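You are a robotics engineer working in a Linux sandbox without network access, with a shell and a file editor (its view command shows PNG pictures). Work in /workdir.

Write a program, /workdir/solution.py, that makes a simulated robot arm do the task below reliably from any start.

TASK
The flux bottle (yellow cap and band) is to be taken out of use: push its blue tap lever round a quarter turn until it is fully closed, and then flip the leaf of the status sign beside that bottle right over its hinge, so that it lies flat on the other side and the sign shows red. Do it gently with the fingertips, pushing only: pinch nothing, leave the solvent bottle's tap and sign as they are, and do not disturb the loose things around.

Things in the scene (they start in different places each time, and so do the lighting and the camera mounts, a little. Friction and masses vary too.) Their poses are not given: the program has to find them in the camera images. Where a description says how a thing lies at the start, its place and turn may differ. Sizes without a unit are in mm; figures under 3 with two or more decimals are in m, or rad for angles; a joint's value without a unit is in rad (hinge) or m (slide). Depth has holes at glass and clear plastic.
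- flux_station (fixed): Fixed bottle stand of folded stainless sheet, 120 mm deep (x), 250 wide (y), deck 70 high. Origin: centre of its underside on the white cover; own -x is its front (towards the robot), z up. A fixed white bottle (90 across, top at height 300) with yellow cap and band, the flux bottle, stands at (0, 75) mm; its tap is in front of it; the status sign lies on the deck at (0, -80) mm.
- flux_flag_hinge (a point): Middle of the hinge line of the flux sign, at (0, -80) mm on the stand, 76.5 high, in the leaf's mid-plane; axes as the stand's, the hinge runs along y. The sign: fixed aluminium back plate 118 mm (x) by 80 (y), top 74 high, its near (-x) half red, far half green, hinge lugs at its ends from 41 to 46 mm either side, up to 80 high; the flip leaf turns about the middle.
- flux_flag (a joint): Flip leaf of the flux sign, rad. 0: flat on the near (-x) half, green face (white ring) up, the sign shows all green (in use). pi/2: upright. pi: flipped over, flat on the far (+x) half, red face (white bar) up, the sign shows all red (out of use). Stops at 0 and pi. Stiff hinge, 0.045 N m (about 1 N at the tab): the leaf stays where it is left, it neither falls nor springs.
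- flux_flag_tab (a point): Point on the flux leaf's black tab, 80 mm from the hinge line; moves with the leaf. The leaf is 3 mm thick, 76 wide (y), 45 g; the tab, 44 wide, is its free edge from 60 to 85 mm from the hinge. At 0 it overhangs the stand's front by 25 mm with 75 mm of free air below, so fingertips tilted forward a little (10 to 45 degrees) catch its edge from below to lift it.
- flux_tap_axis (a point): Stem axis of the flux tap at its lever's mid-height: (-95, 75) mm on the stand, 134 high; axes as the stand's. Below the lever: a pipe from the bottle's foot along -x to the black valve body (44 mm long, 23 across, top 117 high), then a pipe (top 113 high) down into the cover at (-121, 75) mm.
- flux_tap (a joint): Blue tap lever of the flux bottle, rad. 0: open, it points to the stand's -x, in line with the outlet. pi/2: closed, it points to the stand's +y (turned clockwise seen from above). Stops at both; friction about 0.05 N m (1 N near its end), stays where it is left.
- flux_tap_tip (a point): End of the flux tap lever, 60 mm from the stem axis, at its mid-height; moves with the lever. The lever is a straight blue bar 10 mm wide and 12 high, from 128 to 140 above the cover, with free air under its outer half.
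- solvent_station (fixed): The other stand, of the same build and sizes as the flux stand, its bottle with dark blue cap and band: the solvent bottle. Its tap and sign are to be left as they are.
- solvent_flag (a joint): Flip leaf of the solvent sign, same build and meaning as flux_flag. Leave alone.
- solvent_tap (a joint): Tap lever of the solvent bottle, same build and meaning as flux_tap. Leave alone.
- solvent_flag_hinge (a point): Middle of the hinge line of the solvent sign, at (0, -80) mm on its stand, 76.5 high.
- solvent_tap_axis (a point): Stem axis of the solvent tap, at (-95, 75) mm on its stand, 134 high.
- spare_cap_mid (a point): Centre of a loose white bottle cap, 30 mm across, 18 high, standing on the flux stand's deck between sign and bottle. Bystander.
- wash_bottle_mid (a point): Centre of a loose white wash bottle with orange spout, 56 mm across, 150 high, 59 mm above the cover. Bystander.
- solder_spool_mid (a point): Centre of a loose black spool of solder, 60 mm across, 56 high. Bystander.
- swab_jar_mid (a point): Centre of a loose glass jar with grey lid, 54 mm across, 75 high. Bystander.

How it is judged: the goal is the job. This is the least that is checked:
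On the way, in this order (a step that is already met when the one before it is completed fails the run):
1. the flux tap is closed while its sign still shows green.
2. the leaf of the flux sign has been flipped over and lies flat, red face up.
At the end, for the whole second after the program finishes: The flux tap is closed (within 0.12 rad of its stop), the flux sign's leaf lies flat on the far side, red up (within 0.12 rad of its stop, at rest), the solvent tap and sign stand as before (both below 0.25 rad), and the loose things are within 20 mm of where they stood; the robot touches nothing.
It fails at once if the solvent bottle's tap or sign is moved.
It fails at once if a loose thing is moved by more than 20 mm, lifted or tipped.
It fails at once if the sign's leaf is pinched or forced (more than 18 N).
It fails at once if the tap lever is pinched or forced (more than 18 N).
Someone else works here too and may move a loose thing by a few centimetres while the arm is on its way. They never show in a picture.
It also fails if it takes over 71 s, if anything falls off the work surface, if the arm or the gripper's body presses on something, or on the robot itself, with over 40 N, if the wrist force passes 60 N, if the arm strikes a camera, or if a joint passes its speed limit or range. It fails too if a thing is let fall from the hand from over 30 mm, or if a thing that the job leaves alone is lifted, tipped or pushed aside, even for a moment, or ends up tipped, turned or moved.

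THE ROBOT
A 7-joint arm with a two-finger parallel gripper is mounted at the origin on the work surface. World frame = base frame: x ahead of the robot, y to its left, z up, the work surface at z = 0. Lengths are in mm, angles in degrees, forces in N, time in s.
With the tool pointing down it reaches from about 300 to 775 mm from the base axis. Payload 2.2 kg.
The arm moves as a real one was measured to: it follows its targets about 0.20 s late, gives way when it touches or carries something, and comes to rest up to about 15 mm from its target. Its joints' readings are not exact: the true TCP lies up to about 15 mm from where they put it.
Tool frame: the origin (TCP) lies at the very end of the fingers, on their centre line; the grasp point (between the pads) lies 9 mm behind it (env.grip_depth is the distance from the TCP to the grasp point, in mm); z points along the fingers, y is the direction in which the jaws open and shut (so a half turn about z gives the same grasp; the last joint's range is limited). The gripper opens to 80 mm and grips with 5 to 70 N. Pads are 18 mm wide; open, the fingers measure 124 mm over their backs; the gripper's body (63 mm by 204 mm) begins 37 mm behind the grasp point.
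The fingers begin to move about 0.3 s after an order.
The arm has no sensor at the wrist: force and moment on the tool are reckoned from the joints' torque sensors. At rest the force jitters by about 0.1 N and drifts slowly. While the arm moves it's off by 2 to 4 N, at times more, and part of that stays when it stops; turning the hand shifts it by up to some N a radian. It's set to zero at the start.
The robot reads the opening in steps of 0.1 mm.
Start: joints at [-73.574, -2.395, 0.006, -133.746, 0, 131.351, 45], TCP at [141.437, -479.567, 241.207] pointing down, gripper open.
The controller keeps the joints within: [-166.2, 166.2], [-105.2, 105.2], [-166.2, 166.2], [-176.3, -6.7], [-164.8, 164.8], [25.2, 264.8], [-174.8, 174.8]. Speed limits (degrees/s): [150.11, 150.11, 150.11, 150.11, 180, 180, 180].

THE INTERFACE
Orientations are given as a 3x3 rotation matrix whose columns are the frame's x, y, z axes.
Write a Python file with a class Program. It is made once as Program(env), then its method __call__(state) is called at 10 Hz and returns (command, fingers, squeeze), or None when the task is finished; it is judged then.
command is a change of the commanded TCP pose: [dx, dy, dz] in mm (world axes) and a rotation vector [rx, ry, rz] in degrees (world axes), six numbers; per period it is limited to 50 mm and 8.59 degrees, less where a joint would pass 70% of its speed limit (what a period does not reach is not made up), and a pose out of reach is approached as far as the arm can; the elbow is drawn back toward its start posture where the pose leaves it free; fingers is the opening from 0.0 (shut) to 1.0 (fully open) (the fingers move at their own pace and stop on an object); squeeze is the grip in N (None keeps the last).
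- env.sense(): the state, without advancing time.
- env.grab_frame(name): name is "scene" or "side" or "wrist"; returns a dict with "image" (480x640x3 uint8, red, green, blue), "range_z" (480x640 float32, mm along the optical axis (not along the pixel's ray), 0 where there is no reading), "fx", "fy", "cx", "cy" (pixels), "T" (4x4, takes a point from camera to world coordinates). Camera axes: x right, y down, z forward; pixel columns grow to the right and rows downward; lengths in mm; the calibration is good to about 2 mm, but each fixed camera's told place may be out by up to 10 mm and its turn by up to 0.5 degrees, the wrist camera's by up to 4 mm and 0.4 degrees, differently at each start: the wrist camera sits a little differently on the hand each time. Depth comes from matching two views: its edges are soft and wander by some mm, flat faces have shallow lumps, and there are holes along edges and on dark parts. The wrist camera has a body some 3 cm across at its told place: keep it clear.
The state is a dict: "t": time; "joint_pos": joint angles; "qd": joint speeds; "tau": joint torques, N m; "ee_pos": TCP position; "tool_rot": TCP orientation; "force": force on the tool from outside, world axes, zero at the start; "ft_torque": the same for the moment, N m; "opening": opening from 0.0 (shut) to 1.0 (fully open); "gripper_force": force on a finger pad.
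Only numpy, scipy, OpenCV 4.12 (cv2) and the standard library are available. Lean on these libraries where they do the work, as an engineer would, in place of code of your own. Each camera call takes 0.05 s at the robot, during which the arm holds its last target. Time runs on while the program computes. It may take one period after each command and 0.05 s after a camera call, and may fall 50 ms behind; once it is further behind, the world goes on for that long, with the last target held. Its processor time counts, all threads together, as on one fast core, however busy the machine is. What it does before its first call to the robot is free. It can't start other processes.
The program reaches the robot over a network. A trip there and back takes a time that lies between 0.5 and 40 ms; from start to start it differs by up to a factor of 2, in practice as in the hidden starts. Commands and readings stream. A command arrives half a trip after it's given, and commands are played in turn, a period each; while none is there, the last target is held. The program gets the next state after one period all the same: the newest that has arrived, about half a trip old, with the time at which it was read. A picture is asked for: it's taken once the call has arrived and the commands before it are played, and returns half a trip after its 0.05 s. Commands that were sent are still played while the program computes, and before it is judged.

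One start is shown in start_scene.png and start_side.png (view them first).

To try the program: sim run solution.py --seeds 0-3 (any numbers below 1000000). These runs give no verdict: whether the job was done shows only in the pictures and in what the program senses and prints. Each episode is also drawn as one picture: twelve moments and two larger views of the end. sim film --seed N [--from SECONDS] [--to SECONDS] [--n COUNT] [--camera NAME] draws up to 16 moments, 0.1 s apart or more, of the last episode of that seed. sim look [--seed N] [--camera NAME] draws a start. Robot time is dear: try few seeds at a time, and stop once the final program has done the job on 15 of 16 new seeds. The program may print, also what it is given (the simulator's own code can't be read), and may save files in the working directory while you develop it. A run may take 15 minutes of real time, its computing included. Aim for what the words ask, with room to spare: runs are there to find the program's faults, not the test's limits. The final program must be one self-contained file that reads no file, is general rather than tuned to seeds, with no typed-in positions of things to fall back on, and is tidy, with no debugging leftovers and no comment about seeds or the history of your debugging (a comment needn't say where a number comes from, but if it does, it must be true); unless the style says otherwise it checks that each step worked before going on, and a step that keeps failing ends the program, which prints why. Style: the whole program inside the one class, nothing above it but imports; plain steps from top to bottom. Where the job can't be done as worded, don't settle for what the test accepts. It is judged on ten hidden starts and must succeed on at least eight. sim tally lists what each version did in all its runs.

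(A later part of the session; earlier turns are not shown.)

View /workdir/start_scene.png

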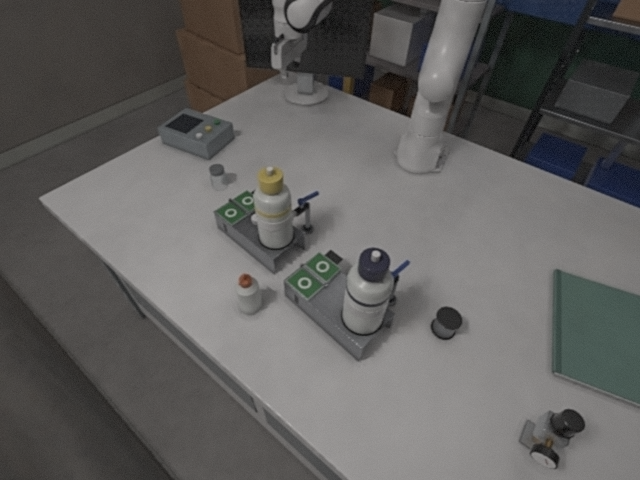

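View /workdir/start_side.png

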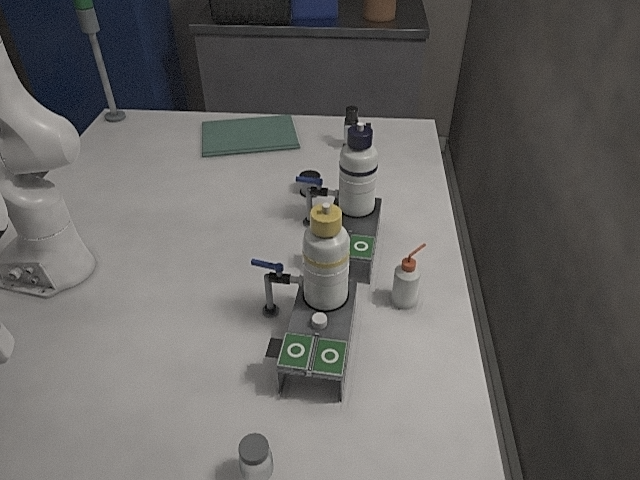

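```bash
cd /workdir; cat > dev/tr.py <<'E'
import pickle,sys,numpy as np,cv2
np.set_printoptions(precision=1,suppress=True,linewidth=200)
log,fr,ev=pickle.load(open(f'data/r_{sys.argv[1]}.pkl','rb'))
for a,b in zip(sys.argv[2::2],sys.argv[3::2]):
  for st,pose,trim,act,ref in log:
    if float(a)<=st['t']<=float(b): print(f"{st['t']:.1f}",ref,act,'trim',trim,'F',st['force'],st['joint_pos'].round())
  print()
im=[cv2.cvtColor(f[1]['hsv'],cv2.COLOR_HSV2BGR) for f in fr]
while len(im)%3: im.append(im[0]*0)
cv2.imwrite('m.png',np.vstack([np.hstack(im[i:i+3]) for i in range(0,len(im),3)]))
E
python3 dev/tr.py 557_245 11 16 37 42.5; python3 dev/tr.py 602_-38 13 16.5 38 41.5 59 62.5; sim film --seed 4 --from 39 --to 42 --n 4 --camera wrist;  sim film --seed 4 --from 59.5 --to 62.5 --n 4 --camera side
```

View /workdir/m.png

```text
11.0 [-138.    53.7  125. ] [-135.6   54.9  120.9] trim [4.1 2.  2.6] F [-1.  -3.3 -2. ] [  26.    7.    2. -143.   -0.  150.  -89.]
11.1 [-138.    53.7  125. ] [-135.3   55.   121.6] trim [4.1 2.  2.6] F [-0.2 -2.9 -2.3] [  26.    7.    2. -143.   -0.  150.  -92.]
11.2 [-138.    53.7  125. ] [-135.2   55.   121.9] trim [4.1 2.  2.6] F [-1.1 -3.  -2.6] [  26.    7.    2. -143.   -0.  150.  -94.]
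11.3 [-138.    53.7  125. ] [-135.2   55.   121.9] trim [4.1 2.  2.6] F [-0.7 -2.6 -3.4] [  26.    7.    2. -143.   -0.  150.  -95.]
11.4 [-138.3   54.3  125. ] [-135.2   55.1  121.9] trim [3.5 1.7 3.2] F [-1.4 -2.6 -3.7] [  26.    7.    2. -143.   -0.  150.  -95.]
11.5 [-138.8   55.6  125. ] [-135.2   55.   121.9] trim [3.  1.4 3.9] F [-1.5 -2.7 -3.8] [  26.    7.    2. -143.   -0.  150.  -95.]
11.6 [-139.5   57.6  125. ] [-135.2   55.1  121.9] trim [2.3 1.3 4.5] F [-1.5 -2.5 -3.7] [  26.    7.    2. -143.   -0.  150.  -95.]
11.7 [-140.3   60.3  125. ] [-135.2   55.4  122.1] trim [1.6 1.3 5.1] F [-1.6 -2.4 -4.2] [  26.    7.    2. -143.   -0.  150.  -95.]
11.8 [-141.2   63.6  125. ] [-135.5   56.4  122.5] trim [0.8 1.6 5.6] F [-1.6 -2.9 -4. ] [  26.    7.    2. -143.   -0.  150.  -95.]
11.9 [-142.   67.  125.] [-136.    58.   123.1] trim [-0.1  2.   5.9] F [-0.3 -1.7 -3.8] [  26.    7.    2. -143.   -0.  150.  -95.]
12.0 [-142.4   70.5  125. ] [-136.9   60.4  123.8] trim [-1.   2.6  6.2] F [-1.5 -2.1 -3.2] [  27.    7.    2. -143.   -0.  150.  -95.]
12.1 [-142.6   73.9  125. ] [-138.    63.3  124.3] trim [-1.8  3.3  6.3] F [-0.3 -1.8 -3.9] [  27.    6.    2. -143.   -0.  150.  -95.]
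12.2 [-142.6   77.4  125. ] [-139.4   66.5  124.7] trim [-2.4  4.1  6.4] F [ 0.2 -4.3 -3.2] [  28.    6.    2. -143.   -0.  150.  -95.]
12.3 [-142.3   80.9  125. ] [-140.4   68.6  125. ] trim [-2.9  5.1  6.4] F [ 0.4 -4.7 -2.4] [  28.    6.    2. -143.   -0.  150.  -95.]
12.4 [-141.7   84.3  125. ] [-141.5   70.8  125.1] trim [-3.2  6.3  6.4] F [-0.4 -4.8 -1.8] [  28.    6.    2. -143.   -0.  150.  -95.]
12.5 [-140.9   87.7  125. ] [-142.9   73.8  125.1] trim [-3.1  7.5  6.4] F [-0.8 -3.5 -2.9] [  29.    6.    2. -143.   -0.  150.  -95.]
12.6 [-139.9   91.   125. ] [-144.4   77.7  125.6] trim [-2.6  8.7  6.2] F [ 0.1 -4.5 -3.8] [  29.    6.    2. -143.   -0.  150.  -94.]
12.7 [-138.6   94.2  125. ] [-145.5   82.2  126.7] trim [-1.8  9.9  5.9] F [-1.6 -4.7 -3.5] [  29.    6.    2. -143.   -0.  150.  -94.]
12.8 [-137.1   97.4  125. ] [-146.    86.7  128.2] trim [-0.6 10.8  5.3] F [-2.1 -3.  -1.4] [  30.    6.    3. -142.   -0.  149.  -94.]
12.9 [-135.3  100.4  125. ] [-145.9   90.9  129.8] trim [ 0.6 11.5  4.3] F [-0.8 -3.7 -3.8] [  30.    6.    3. -142.   -0.  149.  -93.]
13.0 [-133.4  103.2  125. ] [-144.9   94.9  130.7] trim [ 1.8 12.1  3.2] F [-1.4 -3.3 -3.8] [  31.    7.    3. -141.   -0.  149.  -93.]
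13.1 [-131.2  106.   125. ] [-142.8   98.8  130.9] trim [ 3.  12.5  2. ] F [-2.  -3.5 -2.9] [  31.    7.    3. -141.   -0.  149.  -93.]
13.2 [-128.8  108.5  125. ] [-140.1  102.4  130.6] trim [ 4.2 12.7  0.9] F [-1.4 -4.5 -2.3] [  31.    8.    3. -140.   -0.  149.  -92.]
13.3 [-126.3  110.9  125. ] [-137.1  106.1  129.9] trim [ 5.4 12.7 -0.1] F [-2.2 -3.3 -3.3] [  31.    8.    3. -139.   -0.  148.  -92.]
13.4 [-124.1  112.8  125. ] [-134.   109.6  129. ] trim [ 6.5 12.6 -0.9] F [-1.8 -3.2 -2.1] [  31.    9.    3. -138.   -0.  148.  -92.]
13.5 [-122.4  114.2  125. ] [-130.8  112.8  127.9] trim [ 7.4 12.2 -1.5] F [-1.  -2.  -1.8] [  31.   10.    3. -137.   -0.  148.  -92.]
13.6 [-121.2  115.1  125. ] [-127.5  115.7  126.8] trim [ 8.  11.6 -1.9] F [ 0.1 -2.2 -2.3] [  32.   11.    3. -136.   -0.  148.  -92.]
13.7 [-120.5  115.6  125. ] [-124.3  118.2  125.8] trim [ 8.4 10.8 -2. ] F [-2.1 -3.1 -1.7] [  32.   11.    3. -136.   -0.  148.  -92.]
13.8 [-120.4  115.7  125. ] [-121.5  119.9  124.8] trim [ 8.5  9.8 -2. ] F [-1.5 -3.  -0.9] [  32.   12.    3. -135.   -0.  148.  -92.]
13.9 [-119.2  115.7  125. ] [-119.4  121.2  123.9] trim [ 8.5  9.8 -2. ] F [-1.8 -1.8 -1. ] [  32.   12.    3. -134.   -0.  148.  -92.]
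14.0 [-118.   115.7  125. ] [-118.   121.8  123.4] trim [ 8.5  9.8 -2. ] F [-1.8 -1.6 -1.1] [  32.   13.    3. -134.   -0.  148.  -92.]
14.1 [-116.8  115.7  125. ] [-117.   121.9  123.3] trim [ 8.5  9.8 -2. ] F [-2.5 -1.1 -1.4] [  32.   13.    3. -134.   -0.  148.  -92.]
14.2 [-115.6  115.7  125. ] [-116.2  122.   123.4] trim [ 8.5  9.8 -2. ] F [-2.1 -0.8 -1.7] [  32.   13.    3. -134.   -0.  147.  -92.]
14.3 [-114.4  115.7  125. ] [-115.3  122.1  123.4] trim [ 8.5  9.8 -2. ] F [-1.8 -0.8 -2. ] [  32.   13.    3. -134.   -0.  147.  -92.]
14.4 [-113.2  115.7  125. ] [-114.2  122.2  123.4] trim [ 8.5  9.8 -2. ] F [-1.8 -2.1 -2.4] [  32.   13.    2. -134.   -0.  147.  -92.]
14.5 [-112.   115.7  125. ] [-113.   122.3  123.4] trim [ 8.5  9.8 -2. ] F [-2.9 -0.8 -2.3] [  32.   13.    2. -133.   -0.  147.  -92.]
14.6 [-110.8  115.7  125. ] [-112.1  122.3  123.3] trim [ 8.5  9.8 -2. ] F [-5.7 -1.4 -2.1] [  32.   13.    2. -133.   -0.  147.  -92.]
14.7 [-109.6  115.7  125. ] [-112.1  122.4  123.4] trim [ 8.5  9.8 -2. ] F [-6.  -1.1 -2. ] [  32.   13.    2. -133.   -0.  147.  -92.]
14.8 [-111.   115.7  125. ] [-112.1  122.3  123.4] trim [ 8.8  8.6 -1.6] F [-6.2 -1.6 -2.1] [  32.   13.    2. -133.   -0.  147.  -92.]
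14.9 [-113.8  115.7  125. ] [-112.   122.3  123.4] trim [ 9.2  7.4 -1.3] F [-7.  -1.6 -1.7] [  32.   13.    2. -133.   -0.  147.  -92.]
15.0 [-116.6  115.7  126.4] [-112.   122.3  123.4] trim [ 9.4  6.2 -1. ] F [-7.4 -1.6 -1.9] [  32.   13.    2. -133.   -0.  147.  -91.]
15.1 [-119.4  115.7  129.2] [-112.   122.3  123.4] trim [ 9.1  5.  -0.6] F [-7.1 -1.6 -1.8] [  32.   13.    2. -133.   -0.  147.  -91.]
15.2 [-122.2  115.7  133.4] [-112.   122.3  123.4] trim [8.2 3.8 0.1] F [-6.8 -1.6 -1.4] [  32.   13.    2. -133.   -0.  147.  -91.]
15.3 [-123.6  115.7  139. ] [-112.1  122.3  123.4] trim [7.  2.6 1.3] F [-6.1 -1.4 -1.4] [  32.   13.    2. -133.   -0.  147.  -91.]
15.4 [-123.6  115.7  146. ] [-112.2  122.2  123.7] trim [5.8 1.4 2.5] F [-4.6 -2.  -3.8] [  32.   13.    2. -133.   -0.  146.  -91.]
15.5 [-123.6  115.7  153. ] [-112.3  121.7  125.2] trim [4.6 0.2 3.7] F [-2.9 -2.1 -4.5] [  32.   13.    2. -133.   -0.  146.  -91.]
15.6 [-123.6  115.7  159.2] [-112.1  120.7  129.5] trim [ 3.4 -0.9  4.9] F [-0.7 -1.4 -2.1] [  32.   13.    2. -133.   -0.  146.  -91.]
15.7 [-123.6  115.7  164. ] [-112.   119.6  136.7] trim [ 2.2 -1.8  6.1] F [ 1.8 -2.5 -2.4] [  32.   12.    2. -133.   -0.  145.  -91.]
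15.8 [-123.6  115.7  167.4] [-112.1  118.6  145.8] trim [ 1.  -2.5  7.3] F [ 1.2 -3.4 -1.4] [  32.   10.    2. -133.   -0.  144.  -91.]
15.9 [-123.6  115.7  169.4] [-112.9  117.6  154.9] trim [-0.2 -3.   8.5] F [-0.3 -3.2 -0.5] [  32.    9.    2. -133.   -0.  143.  -91.]

37.0 [-116.4  -80.    55. ] [-117.2  -80.9   57. ] trim [  7.5   2.2 -10.9] F [-0.  -0.8 -1.6] [   2.   23.   11. -161.    8.  217.  -68.]
37.1 [-116.4  -80.    55. ] [-116.4  -80.9   51.9] trim [  7.5   2.2 -10.9] F [ 0.7 -2.6 -2. ] [   3.   24.   11. -161.    8.  218.  -68.]
37.2 [-116.4  -80.    55. ] [-115.6  -81.    48.2] trim [  7.5   2.2 -10.9] F [-1.  -2.2 -0.8] [   3.   25.   10. -160.    8.  218.  -68.]
37.4 [-116.4  -80.    55. ] [-115.   -81.1   45.9] trim [ 7.2  2.4 -9.7] F [-0.6 -2.  -0.1] [   4.   26.   10. -160.    8.  219.  -68.]
37.5 [-116.4  -80.    55. ] [-114.4  -81.2   45. ] trim [ 6.7  2.6 -8.5] F [-0.  -2.3 -0.9] [   4.   26.    9. -160.    7.  219.  -68.]
37.5 [-116.4  -80.    55. ] [-114.   -81.4   44.9] trim [ 6.2  2.9 -7.3] F [ 0.6 -1.9 -1.1] [   4.   26.    9. -160.    7.  219.  -68.]
37.6 [-116.4  -80.    55. ] [-113.9  -81.4   44.9] trim [ 5.7  3.1 -6.1] F [ 0.6 -2.2 -1.5] [   5.   26.    8. -160.    7.  219.  -68.]
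37.8 [-116.4  -80.    55. ] [-113.9  -81.3   44.7] trim [ 5.2  3.4 -4.9] F [-0.3 -2.6 -1.9] [   5.   26.    8. -160.    7.  219.  -68.]
37.9 [-116.4  -80.    55. ] [-114.   -81.    44.6] trim [ 4.7  3.6 -3.7] F [-0.3 -2.8 -1.8] [   6.   26.    8. -160.    7.  219.  -68.]
38.0 [-116.4  -80.    55. ] [-114.1  -80.6   44.5] trim [ 4.2  3.6 -2.5] F [-1. -2. -2.] [   6.   26.    7. -160.    7.  219.  -68.]
38.0 [-116.4  -80.    55. ] [-114.1  -80.2   44.5] trim [ 3.8  3.7 -1.3] F [-1.6 -2.3 -1.8] [   6.   26.    7. -160.    6.  219.  -67.]
38.1 [-116.4  -80.    55. ] [-113.9  -79.9   44.9] trim [ 3.2  3.6 -0.1] F [-1.  -2.7 -1.9] [   7.   26.    7. -160.    6.  219.  -67.]
38.2 [-116.4  -80.    55. ] [-113.3  -79.6   45.8] trim [2.6 3.5 1.1] F [-1.1 -3.8 -1.9] [   7.   26.    7. -160.    6.  219.  -67.]
38.4 [-115.8  -80.    55. ] [-112.6  -79.4   47. ] trim [1.9 3.3 2.3] F [-0.4 -3.9 -2.8] [   7.   26.    6. -160.    6.  219.  -67.]
38.5 [-114.6  -80.    55. ] [-111.8  -79.2   48.3] trim [1.  3.1 3.5] F [-1.1 -3.9 -2.6] [   7.   25.    6. -160.    6.  219.  -67.]
38.5 [-112.8  -80.    55. ] [-111.3  -79.2   49.5] trim [0.1 2.9 4.6] F [-0.7 -4.8 -2.5] [   7.   25.    6. -160.    6.  219.  -67.]
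38.6 [-110.4  -80.    55. ] [-111.1  -79.2   50.8] trim [-0.6  2.7  5.4] F [-0.3 -3.6 -1.6] [   8.   25.    6. -160.    6.  219.  -66.]
38.8 [-107.4  -80.    55. ] [-110.8  -79.4   52.1] trim [-0.9  2.6  6. ] F [ 0.1 -3.3 -2.9] [   8.   25.    5. -160.    5.  219.  -66.]
38.9 [-104.4  -80.    55. ] [-110.1  -79.6   53.6] trim [-0.9  2.5  6.3] F [-0.1 -3.1 -2.5] [   8.   25.    5. -160.    5.  219.  -66.]
39.0 [-101.4  -80.    55. ] [-109.2  -79.9   54.9] trim [-0.6  2.5  6.3] F [-1.6 -1.8 -2.4] [   8.   24.    5. -160.    5.  219.  -66.]
39.0 [-98.4 -80.   55. ] [-108.6  -80.3   55.9] trim [0.2 2.6 6.1] F [-1.2 -2.  -1.7] [   8.   24.    5. -160.    5.  219.  -66.]
39.1 [-95.4 -80.   55. ] [-108.1  -80.8   56.5] trim [1.4 2.8 5.8] F [-0.6 -1.9 -1.2] [   8.   24.    5. -160.    5.  218.  -66.]
39.2 [-92.4 -80.   55. ] [-106.3  -81.    57. ] trim [2.6 3.1 5.4] F [-1.2 -1.9 -1.3] [   9.   24.    4. -160.    5.  218.  -66.]
39.4 [-90.  -80.   55.6] [-103.3  -81.1   57.5] trim [3.8 3.4 4.9] F [-0.8 -0.7 -1.4] [   9.   24.    4. -159.    5.  218.  -66.]
39.5 [-88.  -80.   56.8] [-99.5 -81.   58.1] trim [5.  3.7 4.4] F [-0.6 -1.3 -2.5] [   9.   24.    4. -159.    5.  217.  -65.]
39.5 [-86.6 -80.   58.6] [-95.4 -80.8  58.8] trim [6.1 3.9 3.8] F [-1.5 -1.9 -0.6] [   9.   24.    4. -158.    5.  216.  -65.]
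39.6 [-85.7 -80.   61. ] [-93.3 -80.7  58.4] trim [7.1 4.1 3.5] F [-5.2 -2.5  1. ] [   9.   24.    4. -158.    5.  216.  -65.]
39.8 [-85.4 -80.   63.9] [-93.3 -80.6  57.7] trim [8.3 4.3 3.7] F [-6.1 -3.3  1.1] [   9.   24.    3. -158.    5.  215.  -65.]
39.9 [-85.1 -80.   66.7] [-93.2 -80.6  56.9] trim [9.5 4.5 4.5] F [-7.4 -3.5  0.7] [  10.   24.    3. -158.    5.  215.  -65.]
40.0 [-84.8 -80.   69. ] [-93.3 -80.6  56.4] trim [10.7  4.7  5.7] F [-9.5 -3.9  0.7] [  10.   24.    3. -158.    5.  215.  -65.]
40.0 [-84.6 -80.   70.6] [-93.2 -80.6  56.6] trim [11.9  4.9  6.9] F [-9.6 -3.9 -0.6] [  10.   24.    3. -158.    5.  214.  -65.]
40.1 [-84.8 -80.   69. ] [-93.1 -80.6  57.4] trim [13.1  5.1  8.1] F [-12.1  -4.2  -1.6] [  10.   23.    3. -158.    4.  214.  -65.]
40.2 [-85.2 -80.   65.9] [-93.  -80.6  58.5] trim [14.3  5.3  9.3] F [-14.   -4.6  -1.5] [  10.   23.    3. -158.    4.  213.  -65.]
40.4 [-87.3 -80.   62.7] [-92.9 -80.6  59.8] trim [15.5  5.6 10.5] F [-15.1  -5.1  -2.5] [  10.   22.    2. -158.    4.  212.  -65.]
40.5 [-90.9 -80.   59.6] [-92.9 -80.6  60.7] trim [16.7  5.7 11.6] F [-14.5  -5.7  -1.9] [  10.   22.    2. -158.    4.  212.  -65.]
40.5 [-96.1 -80.   56.5] [-92.9 -80.6  60.8] trim [17.7  5.9 12. ] F [-14.1  -5.8  -1.9] [  10.   22.    2. -158.    4.  212.  -65.]
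40.6 [-102.3  -80.    55.5] [-93.  -80.6  60.7] trim [18.   6.  11.8] F [-13.1  -5.6  -1.7] [  11.   22.    2. -158.    4.  212.  -64.]
40.8 [-108.2  -80.    57.5] [-93.1 -80.6  60.6] trim [17.3  6.1 11.1] F [-11.2  -5.1  -1.9] [  11.   22.    2. -158.    4.  212.  -64.]
40.9 [-112.5  -80.    61.2] [-93.4 -80.5  60.5] trim [16.1  6.1 10.3] F [-8.7 -4.7 -1.6] [  11.   22.    2. -158.    4.  212.  -64.]
41.0 [-115.1  -80.    66.5] [-93.6 -80.5  60.9] trim [14.9  6.1  9.7] F [-4.8 -4.3 -3.1] [  11.   22.    2. -158.    4.  212.  -64.]
41.0 [-116.1  -80.    73.3] [-93.9 -80.3  61.8] trim [13.7  5.9  9.7] F [-2.5 -4.3 -2.4] [  11.   22.    2. -158.    4.  213.  -64.]
41.1 [-116.   -80.    81.3] [-94.7 -79.1  63.1] trim [12.5  5.5 10.5] F [-2.4 -3.8 -2.5] [  11.   22.    2. -158.    4.  213.  -64.]
41.2 [-115.9  -80.    89.3] [-96.  -77.9  65.9] trim [11.3  4.9 11.7] F [-1.9 -2.4 -4.2] [  11.   21.    2. -159.    4.  213.  -64.]
41.4 [-115.7  -80.    97.3] [-97.5 -77.3  71.2] trim [10.1  4.2 12.9] F [ 0.4 -1.9 -4.8] [  11.   20.    2. -159.    4.  213.  -64.]
41.5 [-115.6  -80.   105.3] [-97.8 -77.1  79.4] trim [ 8.9  3.4 14.1] F [-0.8 -2.8 -3.5] [  11.   19.    2. -160.    4.  213.  -64.]
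41.5 [-115.5  -80.   113.3] [-97.9 -77.5  88.5] trim [ 7.7  2.7 15.3] F [-1.2 -2.2 -3.8] [  12.   17.    2. -161.    4.  212.  -64.]
41.6 [-115.3  -80.   121.3] [-98.2 -78.1  98.1] trim [ 6.5  2.1 16.5] F [-2.6 -1.5 -1.2] [  12.   15.    1. -161.    4.  210.  -64.]
41.8 [-115.2  -80.   128.3] [-98.7 -78.7 108. ] trim [ 5.3  1.7 17.5] F [-1.4 -2.8 -2.5] [  12.   12.    1. -162.    4.  209.  -64.]
41.9 [-115.1  -80.   133.6] [-99.6 -79.1 117.7] trim [ 4.1  1.3 18.2] F [-0.9 -3.  -1.2] [  12.   10.    1. -163.    4.  207.  -64.]
42.0 [-115.   -80.   137.3] [-100.7  -79.4  127.1] trim [ 2.9  1.1 18.3] F [-2.2 -2.8 -1. ] [  12.    8.    1. -163.    4.  205.  -64.]
42.0 [-115.   -80.   139.5] [-102.   -79.5  135.9] trim [ 1.7  0.8 17.8] F [-1.  -3.8 -3.9] [  12.    5.    1. -164.    4.  204.  -64.]
42.1 [-115.  -80.  140.] [-103.6  -79.5  143.4] trim [ 0.5  0.6 16.6] F [-0.8 -4.3 -2.6] [  12.    3.    1. -164.    4.  202.  -64.]
42.2 [-115.  -80.  140.] [-105.5  -79.6  148.9] trim [ 0.5  0.6 16.6] F [-1.3 -3.2 -4.2] [  12.    2.    1. -165.    4.  201.  -64.]
42.4 [-115.  -80.  140.] [-107.7  -79.8  152.2] trim [ 0.5  0.6 16.6] F [-1.  -1.7 -3.9] [  12.    1.    1. -165.    4.  201.  -64.]
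42.5 [-115.  -80.  140.] [-109.7  -80.   153.3] trim [-0.5  0.6 15.4] F [-0.6 -1.  -4.1] [  12.    0.    1. -166.    4.  201.  -64.]

13.1 [-121.6  114.9  125. ] [-134.3  113.9  128.9] trim [4.3 7.1 1.9] F [1.3 4.3 0.4] [  -1.    5.    3. -144.    0.  150. -121.]
13.2 [-120.7  115.5  125. ] [-130.9  115.7  128.7] trim [5.5 6.7 1.1] F [2.  4.7 2.2] [  -1.    6.    3. -143.   -0.  150. -120.]
13.3 [-120.4  115.7  125. ] [-127.5  117.3  128.5] trim [6.7 6.1 0.4] F [3.4 4.9 3.1] [  -1.    6.    3. -142.   -0.  150. -120.]
13.4 [-119.2  115.7  125. ] [-124.5  118.5  128.2] trim [6.7 6.1 0.4] F [3.3 5.2 2.6] [  -1.    7.    3. -142.   -0.  150. -120.]
13.5 [-118.   115.7  125. ] [-122.2  119.4  127.6] trim [6.7 6.1 0.4] F [2.9 5.4 1.5] [  -1.    7.    3. -141.   -0.  150. -120.]
13.6 [-116.8  115.7  125. ] [-120.5  119.8  126.9] trim [6.7 6.1 0.4] F [2.9 5.  1.3] [  -1.    8.    3. -141.   -0.  150. -120.]
13.7 [-115.6  115.7  125. ] [-119.1  120.2  126.4] trim [6.7 6.1 0.4] F [2.8 6.4 1.6] [  -1.    8.    3. -141.   -0.  149. -120.]
13.8 [-114.4  115.7  125. ] [-117.9  120.5  126.2] trim [6.7 6.1 0.4] F [2.7 5.9 0.9] [  -1.    8.    3. -140.   -0.  149. -120.]
13.9 [-113.2  115.7  125. ] [-116.6  120.8  126.3] trim [6.7 6.1 0.4] F [3.3 5.7 0.6] [  -1.    8.    3. -140.   -0.  149. -120.]
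14.0 [-112.   115.7  125. ] [-115.5  121.   126.3] trim [6.7 6.1 0.4] F [3.6 5.7 0.5] [  -1.    8.    3. -140.   -0.  149. -120.]
14.1 [-110.8  115.7  125. ] [-114.3  121.1  126.3] trim [6.7 6.1 0.4] F [3.6 5.2 1.7] [  -1.    9.    3. -140.   -0.  149. -120.]
14.2 [-109.6  115.7  125. ] [-113.1  121.3  126.3] trim [6.7 6.1 0.4] F [3.6 5.1 1.3] [  -1.    9.    3. -139.   -0.  149. -120.]
14.3 [-108.4  115.7  125. ] [-112.   121.4  126.3] trim [6.7 6.1 0.4] F [3.5 6.1 0.6] [  -1.    9.    3. -139.   -0.  149. -120.]
14.4 [-107.2  115.7  125. ] [-110.8  121.5  126.3] trim [6.7 6.1 0.4] F [3.2 6.1 1.1] [  -1.    9.    3. -139.   -0.  149. -120.]
14.5 [-106.   115.7  125. ] [-109.6  121.6  126.3] trim [6.7 6.1 0.4] F [3.4 6.1 0.6] [  -0.    9.    3. -139.   -0.  149. -120.]
14.6 [-104.8  115.7  125. ] [-109.2  121.7  126.1] trim [6.7 6.1 0.4] F [1.7 6.1 2.7] [  -0.    9.    3. -139.   -0.  149. -120.]
14.7 [-103.6  115.7  125. ] [-109.2  121.6  126.3] trim [6.7 6.1 0.4] F [1.6 6.5 2.1] [  -0.    9.    3. -139.   -0.  148. -120.]
14.8 [-102.4  115.7  125. ] [-109.1  121.6  126.2] trim [6.7 6.1 0.4] F [0.8 6.1 2.7] [  -0.    9.    2. -138.   -0.  148. -120.]
14.9 [-101.2  115.7  125. ] [-109.   121.6  126.2] trim [6.7 6.1 0.4] F [0.2 6.1 2.9] [  -0.    9.    2. -138.   -0.  148. -120.]
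15.0 [-100.   115.7  125. ] [-109.   121.6  126.3] trim [6.7 6.1 0.4] F [-0.1  5.4  2.9] [  -0.    9.    2. -138.   -0.  148. -120.]
15.1 [-98.8 115.7 125. ] [-108.9  121.6  126.2] trim [6.7 6.1 0.4] F [-1.   5.   3.2] [  -0.    9.    2. -138.   -0.  148. -120.]
15.2 [-100.2  115.7  125. ] [-108.8  121.6  126.3] trim [7.9 4.9 0.2] F [-1.5  4.8  3.3] [   0.    9.    2. -138.   -0.  148. -120.]
15.3 [-103.   115.7  125. ] [-108.8  121.6  126.3] trim [ 9.1  3.7 -0.1] F [-2.1  5.   3.1] [   0.   10.    2. -138.   -0.  147. -120.]
15.4 [-105.8  115.7  126.4] [-108.8  121.6  126.2] trim [10.3  2.5 -0.3] F [-2.3  5.4  3.9] [   0.   10.    2. -138.   -0.  147. -120.]
15.5 [-108.6  115.7  129.2] [-108.8  121.5  126.3] trim [11.4  1.3 -0.5] F [-2.3  6.1  3.9] [   0.   10.    2. -138.   -0.  147. -120.]
15.6 [-111.4  115.7  133.4] [-108.8  121.5  126.3] trim [11.9  0.1 -0.4] F [-2.   6.4  3.9] [   0.   10.    2. -138.   -0.  147. -120.]
15.7 [-112.8  115.7  139. ] [-108.8  121.4  126.2] trim [11.9 -1.   0.3] F [-1.5  7.   4.1] [   0.   10.    2. -138.   -0.  147. -120.]
15.8 [-112.8  115.7  146. ] [-108.9  121.4  126.3] trim [11.5 -2.1  1.5] F [-0.8  7.6  3.5] [   0.   10.    2. -138.   -0.  147. -120.]
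15.9 [-112.8  115.7  153. ] [-109.1  121.1  126.9] trim [10.8 -3.2  2.7] F [0.6 6.8 0.1] [   0.    9.    2. -138.   -0.  147. -120.]
16.0 [-112.8  115.7  159.2] [-109.1  119.7  128.6] trim [10.  -4.   3.9] F [ 0.3  7.1 -2.3] [   0.    9.    2. -138.   -0.  147. -120.]
16.1 [-112.8  115.7  164. ] [-109.   117.5  132.8] trim [ 9.2 -4.3  5.1] F [ 0.2  5.9 -2.2] [   0.    9.    2. -138.   -0.  146. -120.]
16.2 [-112.8  115.7  167.4] [-107.5  115.1  140.1] trim [ 8.2 -4.1  6.3] F [ 0.8  4.  -0.7] [   0.    8.    1. -137.   -0.  145. -120.]
16.3 [-112.8  115.7  169.4] [-103.9  113.   150.7] trim [ 7.  -3.5  7.5] F [ 2.1  2.3 -2.3] [   0.    7.    1. -137.   -0.  144. -120.]
16.4 [-112.8  115.7  170. ] [-102.6  111.9  160. ] trim [ 5.8 -2.7  8.7] F [3.  2.3 0.5] [   0.    6.    1. -137.   -0.  143. -120.]
16.5 [-113.2  113.8  172.8] [-102.9  111.8  166.5] trim [ 5.8 -2.7  8.7] F [3.9 4.7 2.3] [   0.    5.    1. -137.   -0.  142. -120.]

38.0 [-115.5  -74.6   55. ] [-112.4  -73.6   47.4] trim [ 6.2 -0.9 -3.5] F [ 4.2  2.7 -1.2] [ -31.   29.    5. -149.  -16.  210.  -65.]
38.1 [-115.5  -74.6   55. ] [-112.2  -73.5   47.6] trim [ 5.5 -1.1 -2.3] F [ 4.5  2.5 -0.8] [ -31.   29.    5. -149.  -16.  210.  -65.]
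38.2 [-115.5  -74.6   55. ] [-112.1  -73.6   47.9] trim [ 4.8 -1.2 -1.1] F [ 4.5  1.8 -0.4] [ -31.   29.    5. -149.  -16.  210.  -65.]
38.3 [-115.5  -74.6   55. ] [-112.1  -73.9   48.1] trim [ 4.1 -1.4  0.1] F [4.4 1.6 0.2] [ -32.   29.    6. -149.  -16.  210.  -65.]
38.4 [-115.5  -74.6   55. ] [-112.   -74.2   48.3] trim [ 3.4 -1.4  1.3] F [ 5.1  1.3 -0. ] [ -32.   29.    6. -149.  -16.  210.  -65.]
38.5 [-115.5  -74.6   55. ] [-112.   -74.5   48.6] trim [ 2.7 -1.4  2.5] F [ 5.3  1.8 -0.2] [ -32.   29.    6. -149.  -16.  210.  -65.]
38.6 [-115.5  -74.6   55. ] [-111.9  -74.8   49. ] trim [ 2.  -1.4  3.7] F [5.5 1.7 0.2] [ -33.   29.    6. -149.  -16.  210.  -65.]
38.7 [-114.9  -74.6   55. ] [-111.6  -75.2   49.8] trim [ 1.2 -1.2  4.7] F [ 4.8  2.3 -0.1] [ -33.   28.    7. -149.  -16.  210.  -65.]
38.8 [-113.7  -74.6   55. ] [-111.1  -75.6   50.9] trim [ 0.4 -1.   5.5] F [ 4.1  3.2 -1.3] [ -33.   28.    7. -149.  -16.  210.  -65.]
38.9 [-111.9  -74.6   55. ] [-110.6  -75.8   52.2] trim [-0.5 -0.7  6.1] F [ 3.9  4.2 -1.8] [ -33.   28.    7. -149.  -16.  210.  -65.]
39.0 [-109.5  -74.6   55. ] [-110.3  -75.8   53.3] trim [-1.1 -0.5  6.4] F [ 4.1  3.2 -1.4] [ -34.   28.    7. -149.  -16.  210.  -65.]
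39.1 [-106.5  -74.6   55. ] [-109.9  -75.6   54.4] trim [-1.4 -0.2  6.5] F [5.3 4.3 0.1] [ -34.   28.    8. -149.  -16.  210.  -66.]
39.2 [-103.5  -74.6   55. ] [-109.3  -75.1   55.3] trim [-1.4 -0.1  6.5] F [4.7 3.9 0.7] [ -34.   28.    8. -149.  -16.  210.  -66.]
39.3 [-100.5  -74.6   55. ] [-108.6  -74.3   56. ] trim [-1.  -0.2  6.3] F [ 4.   3.4 -0. ] [ -34.   28.    8. -149.  -16.  210.  -66.]
39.4 [-97.5 -74.6  55. ] [-108.   -73.2   56.6] trim [-0.1 -0.6  6. ] F [4.3 4.  0.6] [ -34.   28.    8. -149.  -16.  210.  -66.]
39.5 [-94.5 -74.6  55. ] [-107.   -72.1   57.1] trim [ 1.1 -1.1  5.5] F [ 4.   4.4 -0.4] [ -34.   28.    8. -149.  -16.  210.  -66.]
39.6 [-91.5 -74.6  55. ] [-105.   -71.7   57.8] trim [ 2.3 -1.7  5. ] F [ 4.6  4.7 -0.5] [ -34.   28.    9. -148.  -16.  210.  -66.]
39.7 [-89.  -74.6  55.6] [-101.9  -71.8   58.7] trim [ 3.5 -2.3  4.2] F [5.1 4.5 0.3] [ -34.   28.    9. -148.  -16.  209.  -66.]
39.8 [-87.1 -74.6  56.8] [-98.2 -72.4  59.9] trim [ 4.7 -2.8  3.3] F [3.8 3.9 0.3] [ -34.   28.    9. -147.  -16.  209.  -66.]
39.9 [-85.7 -74.6  58.6] [-94.4 -73.   61.1] trim [ 5.7 -3.2  2.2] F [3.9 4.2 0.7] [ -34.   28.    9. -147.  -15.  208.  -66.]
40.0 [-84.8 -74.6  61. ] [-93.2 -73.2  60.7] trim [ 6.9 -3.5  1.5] F [-0.3  5.   1.6] [ -35.   28.    9. -147.  -15.  207.  -66.]
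40.1 [-84.5 -74.6  63.9] [-93.2 -73.3  60.1] trim [ 8.1 -3.8  1.2] F [-1.5  5.3  1.6] [ -35.   28.    9. -146.  -15.  207.  -66.]
40.2 [-84.1 -74.6  66.7] [-93.1 -73.3  59.6] trim [ 9.3 -4.1  1.6] F [-1.7  5.6  1.8] [ -35.   28.   10. -146.  -15.  207.  -66.]
40.3 [-83.9 -74.6  69. ] [-93.1 -73.3  59.1] trim [10.5 -4.4  2.5] F [-2.4  4.7  1.8] [ -35.   28.   10. -146.  -15.  206.  -66.]
40.4 [-83.7 -74.6  70.6] [-93.1 -73.3  58.7] trim [11.7 -4.7  3.7] F [-4.3  4.9  1.7] [ -35.   28.   10. -146.  -15.  206.  -66.]
40.5 [-83.9 -74.6  69. ] [-93.  -73.3  58.4] trim [12.9 -5.1  4.9] F [-5.6  4.5  1.6] [ -36.   28.   11. -146.  -15.  206.  -66.]
40.6 [-84.3 -74.6  65.9] [-93.  -73.3  58.5] trim [14.1 -5.4  6.1] F [-5.2  4.4  0.9] [ -36.   28.   11. -146.  -15.  205.  -66.]
40.7 [-86.3 -74.6  62.7] [-93.1 -73.4  58.7] trim [15.3 -5.7  7.3] F [-5.6  5.   1.2] [ -36.   28.   11. -146.  -15.  205.  -66.]
40.8 [-90.  -74.6  59.6] [-93.1 -73.4  58.8] trim [16.5 -6.   8.5] F [-5.8  5.   1.8] [ -36.   27.   11. -146.  -15.  205.  -67.]
40.9 [-95.2 -74.6  56.5] [-93.1 -73.4  58.8] trim [17.7 -6.3  9.3] F [-5.5  5.2  1.6] [ -36.   27.   11. -146.  -15.  205.  -67.]
41.0 [-101.4  -74.6   55.5] [-93.1 -73.6  58.8] trim [18.2 -6.5  9.5] F [-5.7  6.1  2.1] [ -36.   27.   11. -146.  -15.  205.  -67.]
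41.1 [-107.3  -74.8   57.5] [-93.2 -73.7  58.7] trim [17.7 -6.7  9.2] F [-4.3  6.2  1.9] [ -36.   27.   11. -146.  -15.  205.  -67.]
41.2 [-111.6  -75.    61.2] [-93.4 -73.7  58.6] trim [16.5 -6.8  8.8] F [-1.4  5.9  1.6] [ -36.   27.   11. -146.  -15.  205.  -67.]
41.3 [-114.3  -75.3   66.4] [-93.6 -74.2  58.5] trim [15.3 -6.8  8.7] F [ 2.   5.3 -0.1] [ -36.   27.   11. -146.  -15.  205.  -67.]
41.4 [-115.4  -75.8   73.3] [-93.7 -75.3  59.1] trim [14.1 -6.7  9.2] F [ 3.6  3.3 -0.2] [ -36.   27.   11. -146.  -14.  205.  -67.]

59.1 [-97.5 -74.6  55. ] [-109.   -72.9   56.7] trim [-2.6 -1.3 17.1] F [3.3 4.2 2.4] [ -34.   28.    7. -149.  -16.  212.  -65.]
59.2 [-94.5 -74.6  55. ] [-107.8  -72.1   57.3] trim [-1.4 -1.8 16.6] F [3.8 4.3 2.6] [ -34.   28.    8. -149.  -16.  212.  -66.]
59.3 [-91.5 -74.6  55. ] [-105.4  -71.9   58. ] trim [-0.2 -2.4 16. ] F [4.8 4.9 3.5] [ -34.   28.    8. -149.  -16.  212.  -66.]
59.4 [-89.1 -74.6  55.6] [-102.   -72.1   59. ] trim [ 1.  -3.  15.2] F [4.7 3.1 2.5] [ -34.   28.    8. -148.  -16.  211.  -66.]
59.5 [-87.1 -74.6  56.8] [-98.3 -72.6  60.1] trim [ 2.2 -3.4 14.2] F [4.5 4.  1.4] [ -34.   28.    8. -148.  -16.  211.  -66.]
59.6 [-85.7 -74.6  58.6] [-94.5 -73.2  61.3] trim [ 3.2 -3.7 13.1] F [5.6 3.9 0.5] [ -34.   28.    8. -147.  -16.  210.  -66.]
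59.7 [-84.8 -74.6  61. ] [-91.4 -73.8  62.1] trim [ 4.  -3.9 12.1] F [0.7 5.3 2.3] [ -34.   28.    9. -147.  -16.  209.  -66.]
59.8 [-84.5 -74.6  63.9] [-91.6 -73.7  61.2] trim [ 5.1 -4.1 11.6] F [1.8 4.8 1.2] [ -34.   28.    9. -147.  -16.  209.  -66.]
59.9 [-84.1 -74.6  66.7] [-91.5 -73.7  60.8] trim [ 6.3 -4.4 11.7] F [-0.2  4.3  1.2] [ -34.   28.    9. -147.  -15.  209.  -66.]
60.0 [-83.9 -74.6  69. ] [-91.5 -73.7  60.4] trim [ 7.5 -4.6 12.4] F [-1.3  4.7  1.4] [ -34.   28.    9. -146.  -15.  208.  -66.]
60.1 [-83.7 -74.6  70.6] [-91.5 -73.7  60. ] trim [ 8.7 -4.8 13.6] F [-2.6  5.3  1.9] [ -35.   28.    9. -146.  -15.  208.  -66.]
60.2 [-83.6 -74.6  71.6] [-91.5 -73.7  59.7] trim [ 9.9 -5.1 14.8] F [-3.6  5.7  1.9] [ -35.   28.   10. -146.  -15.  208.  -66.]
60.3 [-83.5 -74.6  72. ] [-91.5 -73.7  59.8] trim [11.1 -5.3 16. ] F [-4.3  5.5  1.4] [ -35.   28.   10. -146.  -15.  208.  -66.]
60.4 [-83.2 -74.6  72.8] [-91.5 -73.7  60.1] trim [12.3 -5.5 17.2] F [-5.5  5.6  1.6] [ -36.   28.   10. -146.  -15.  207.  -66.]
60.5 [-82.4 -74.6  74.5] [-91.4 -73.7  61. ] trim [13.5 -5.7 18.4] F [-8.   6.2  1.8] [ -36.   28.   11. -146.  -15.  207.  -66.]
60.6 [-81.3 -74.6  76.9] [-91.3 -73.8  61.9] trim [14.7 -6.  19.6] F [-9.7  6.3  2.6] [ -36.   27.   11. -146.  -15.  206.  -66.]
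60.7 [-79.9 -74.6  80.2] [-91.1 -73.8  62.9] trim [15.9 -6.2 20. ] F [-9.6  6.4  2.7] [ -36.   27.   11. -146.  -15.  206.  -66.]
60.8 [-78.  -74.6  84.3] [-90.9 -73.9  64.4] trim [17.1 -6.4 20. ] F [-12.3   6.9   2.6] [ -37.   27.   12. -146.  -15.  205.  -66.]
60.9 [-76.2 -74.6  88.4] [-90.6 -74.   66.5] trim [18.3 -6.6 20. ] F [-14.9   7.2   3.4] [ -37.   26.   12. -146.  -15.  204.  -66.]
61.0 [-76.8 -74.6  87. ] [-90.1 -74.   69.3] trim [19.5 -6.8 20. ] F [-17.    7.7   3.1] [ -38.   25.   13. -146.  -15.  203.  -66.]
61.1 [-78.1 -74.6  84.1] [-89.4 -74.1  73. ] trim [20. -7. 20.] F [-18.6   8.    4.4] [ -38.   25.   13. -146.  -15.  202.  -66.]
61.2 [-79.8 -74.6  79.6] [-88.2 -74.2  77.6] trim [20.  -7.1 20. ] F [-18.6   8.8   5.1] [ -38.   24.   14. -146.  -15.  201.  -66.]
61.3 [-81.5 -74.6  73.5] [-86.5 -74.5  81.7] trim [20.  -7.2 20. ] F [-11.8   7.4   4.7] [ -39.   23.   14. -146.  -15.  201.  -66.]
61.4 [-84.4 -74.6  66.8] [-81.8 -76.1  85.4] trim [20.  -6.9 18.8] F [-2.2  5.7  1.9] [ -39.   23.   14. -146.  -15.  201.  -66.]
61.5 [-88.2 -74.6  61.6] [-76.5 -77.8  88.1] trim [18.9 -6.2 17.6] F [-4.9  6.   6.4] [ -39.   24.   14. -145.  -15.  201.  -66.]
61.6 [-92.9 -74.6  57.8] [-75.8 -78.   87.1] trim [17.7 -5.5 16.4] F [-4.2  2.   6.4] [ -38.   24.   14. -145.  -15.  201.  -66.]
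61.7 [-99.  -74.6  55.6] [-77.2 -78.1  83.9] trim [16.5 -4.7 15.2] F [-5.8  5.4  9.8] [ -38.   25.   14. -145.  -15.  203.  -67.]
61.8 [-105.   -74.7   56.4] [-80.5 -77.9  77.8] trim [15.3 -4.  14. ] F [-3.2  4.5  5.1] [ -38.   25.   13. -145.  -15.  204.  -67.]
61.9 [-110.   -74.9   59.3] [-83.9 -77.7  70.4] trim [14.1 -3.3 12.8] F [0.6 3.4 1.4] [ -38.   27.   13. -146.  -14.  205.  -68.]
62.0 [-110.   -74.9   59.3] [-86.3 -77.6  64.2] trim [14.1 -3.3 12.8] F [ 6.5  3.9 -0.4] [ -38.   28.   12. -146.  -14.  206.  -68.]
62.1 [-105.   -74.7   56.4] [-88.5 -77.3  60.4] trim [14.1 -3.3 12.8] F [4.7 5.4 0.8] [ -37.   28.   12. -146.  -14.  207.  -68.]
62.2 [-99.  -74.6  55.6] [-91.1 -76.9  59.1] trim [14.1 -3.3 12.8] F [4.  4.1 1.2] [ -37.   28.   12. -146.  -13.  208.  -69.]
62.3 [-92.9 -74.6  57.8] [-91.8 -76.3  58.8] trim [14.1 -3.3 12.8] F [4.2 3.2 1.4] [ -37.   28.   12. -146.  -13.  208.  -69.]
62.4 [-88.2 -74.6  61.6] [-91.3 -75.9  58.9] trim [14.1 -3.3 12.8] F [3.6 3.8 1.3] [ -37.   28.   12. -146.  -13.  208.  -69.]
62.5 [-84.4 -74.6  66.8] [-88.7 -76.   59.9] trim [14.1 -3.3 12.8] F [3.4 3.  1.6] [ -37.   28.   12. -146.  -13.  208.  -69.]

picture: /workdir/pics/part_2_4.png
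picture: /workdir/pics/part_3_4.png
```

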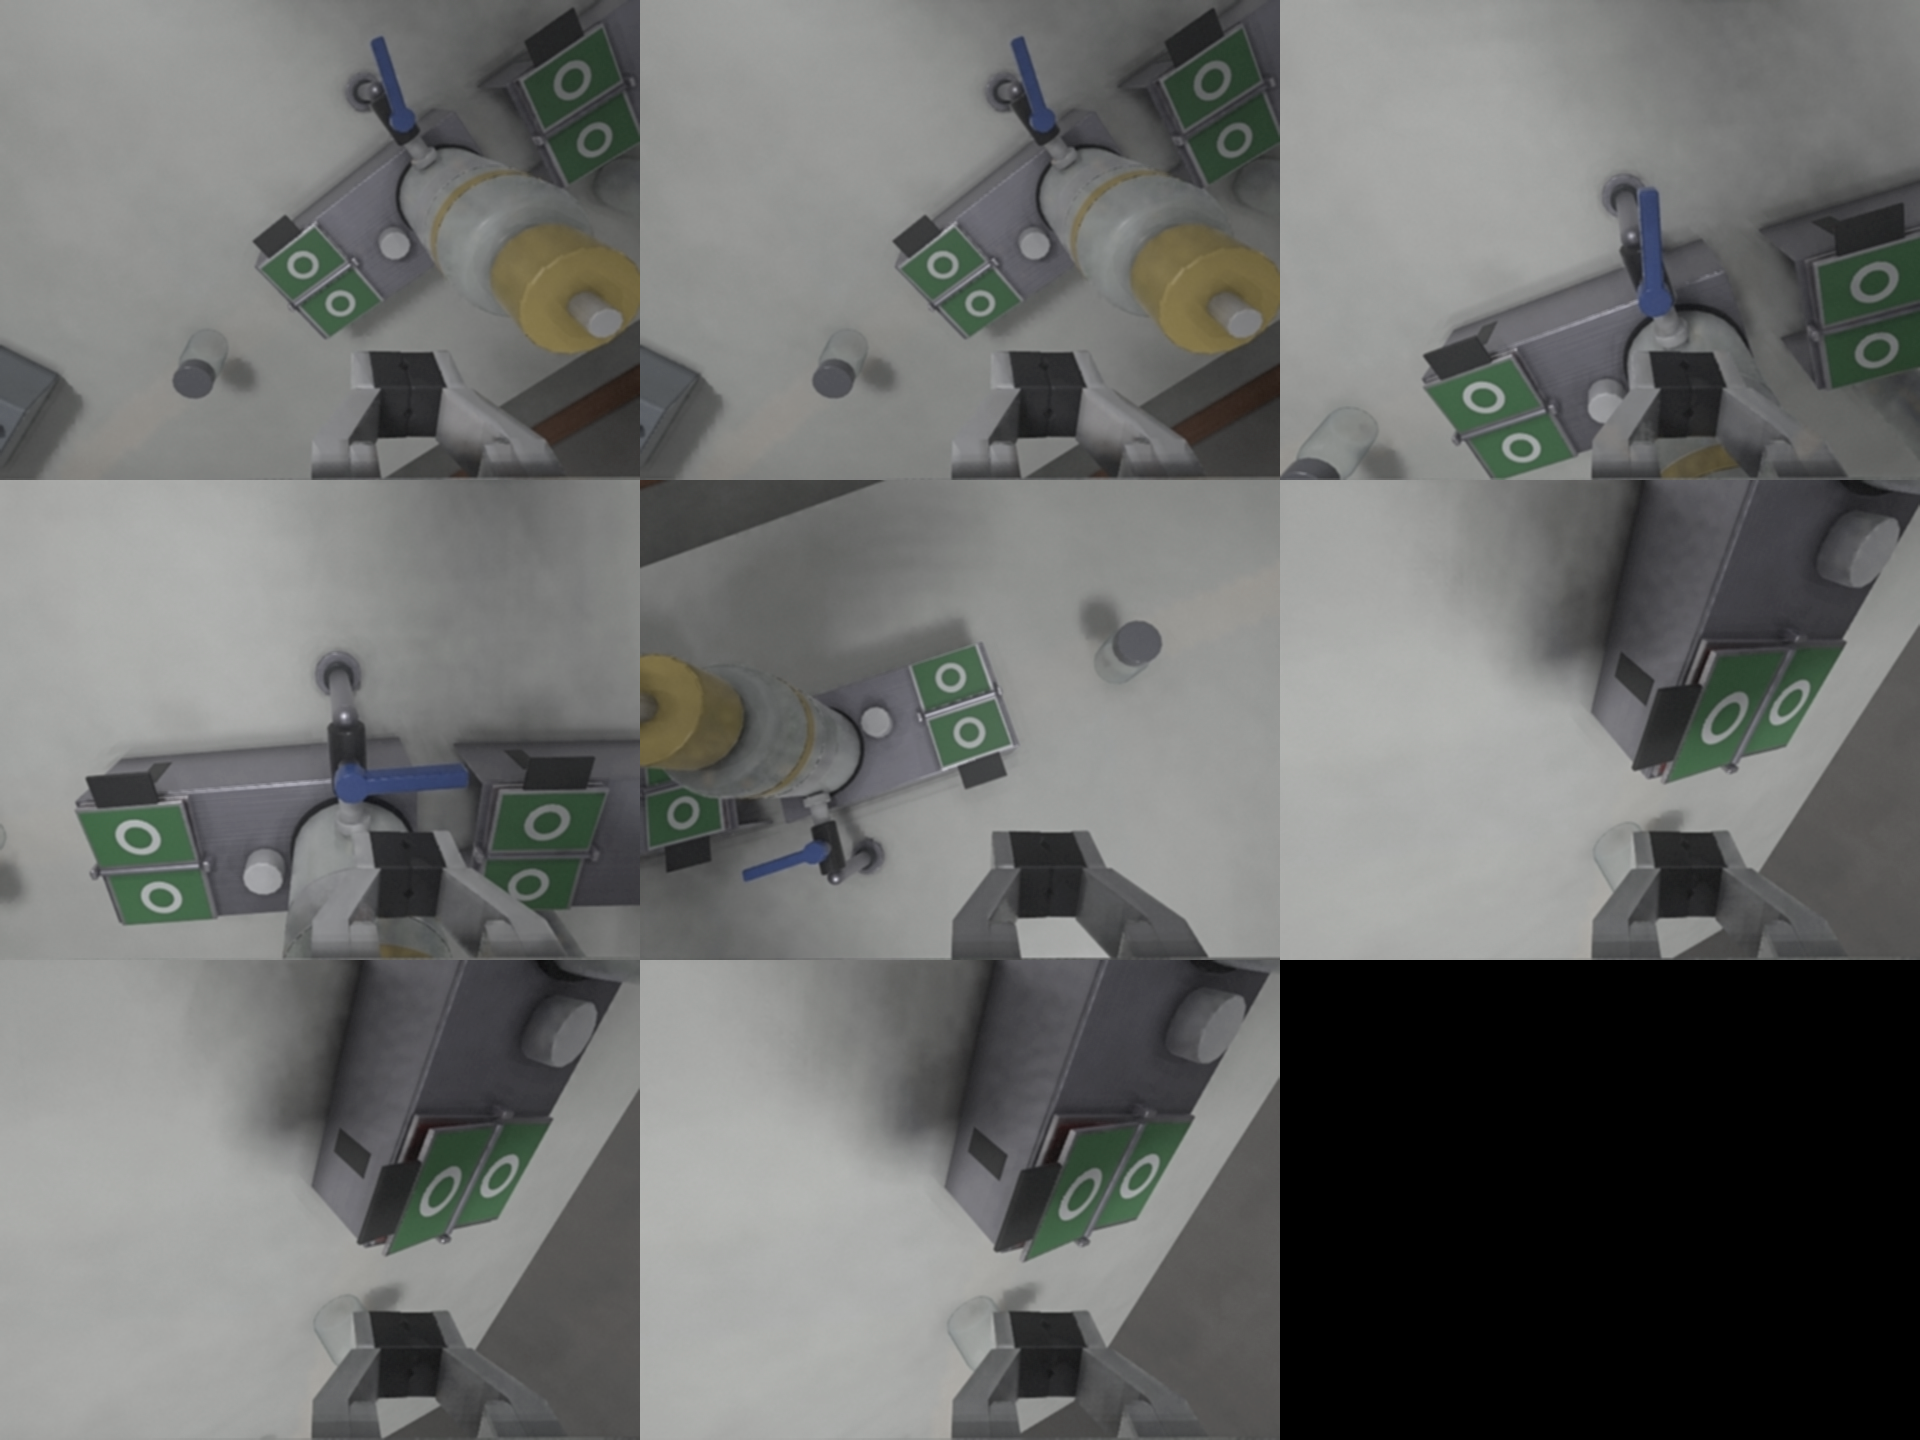

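View /workdir/pics/part_2_4.png

View /workdir/pics/part_3_4.png

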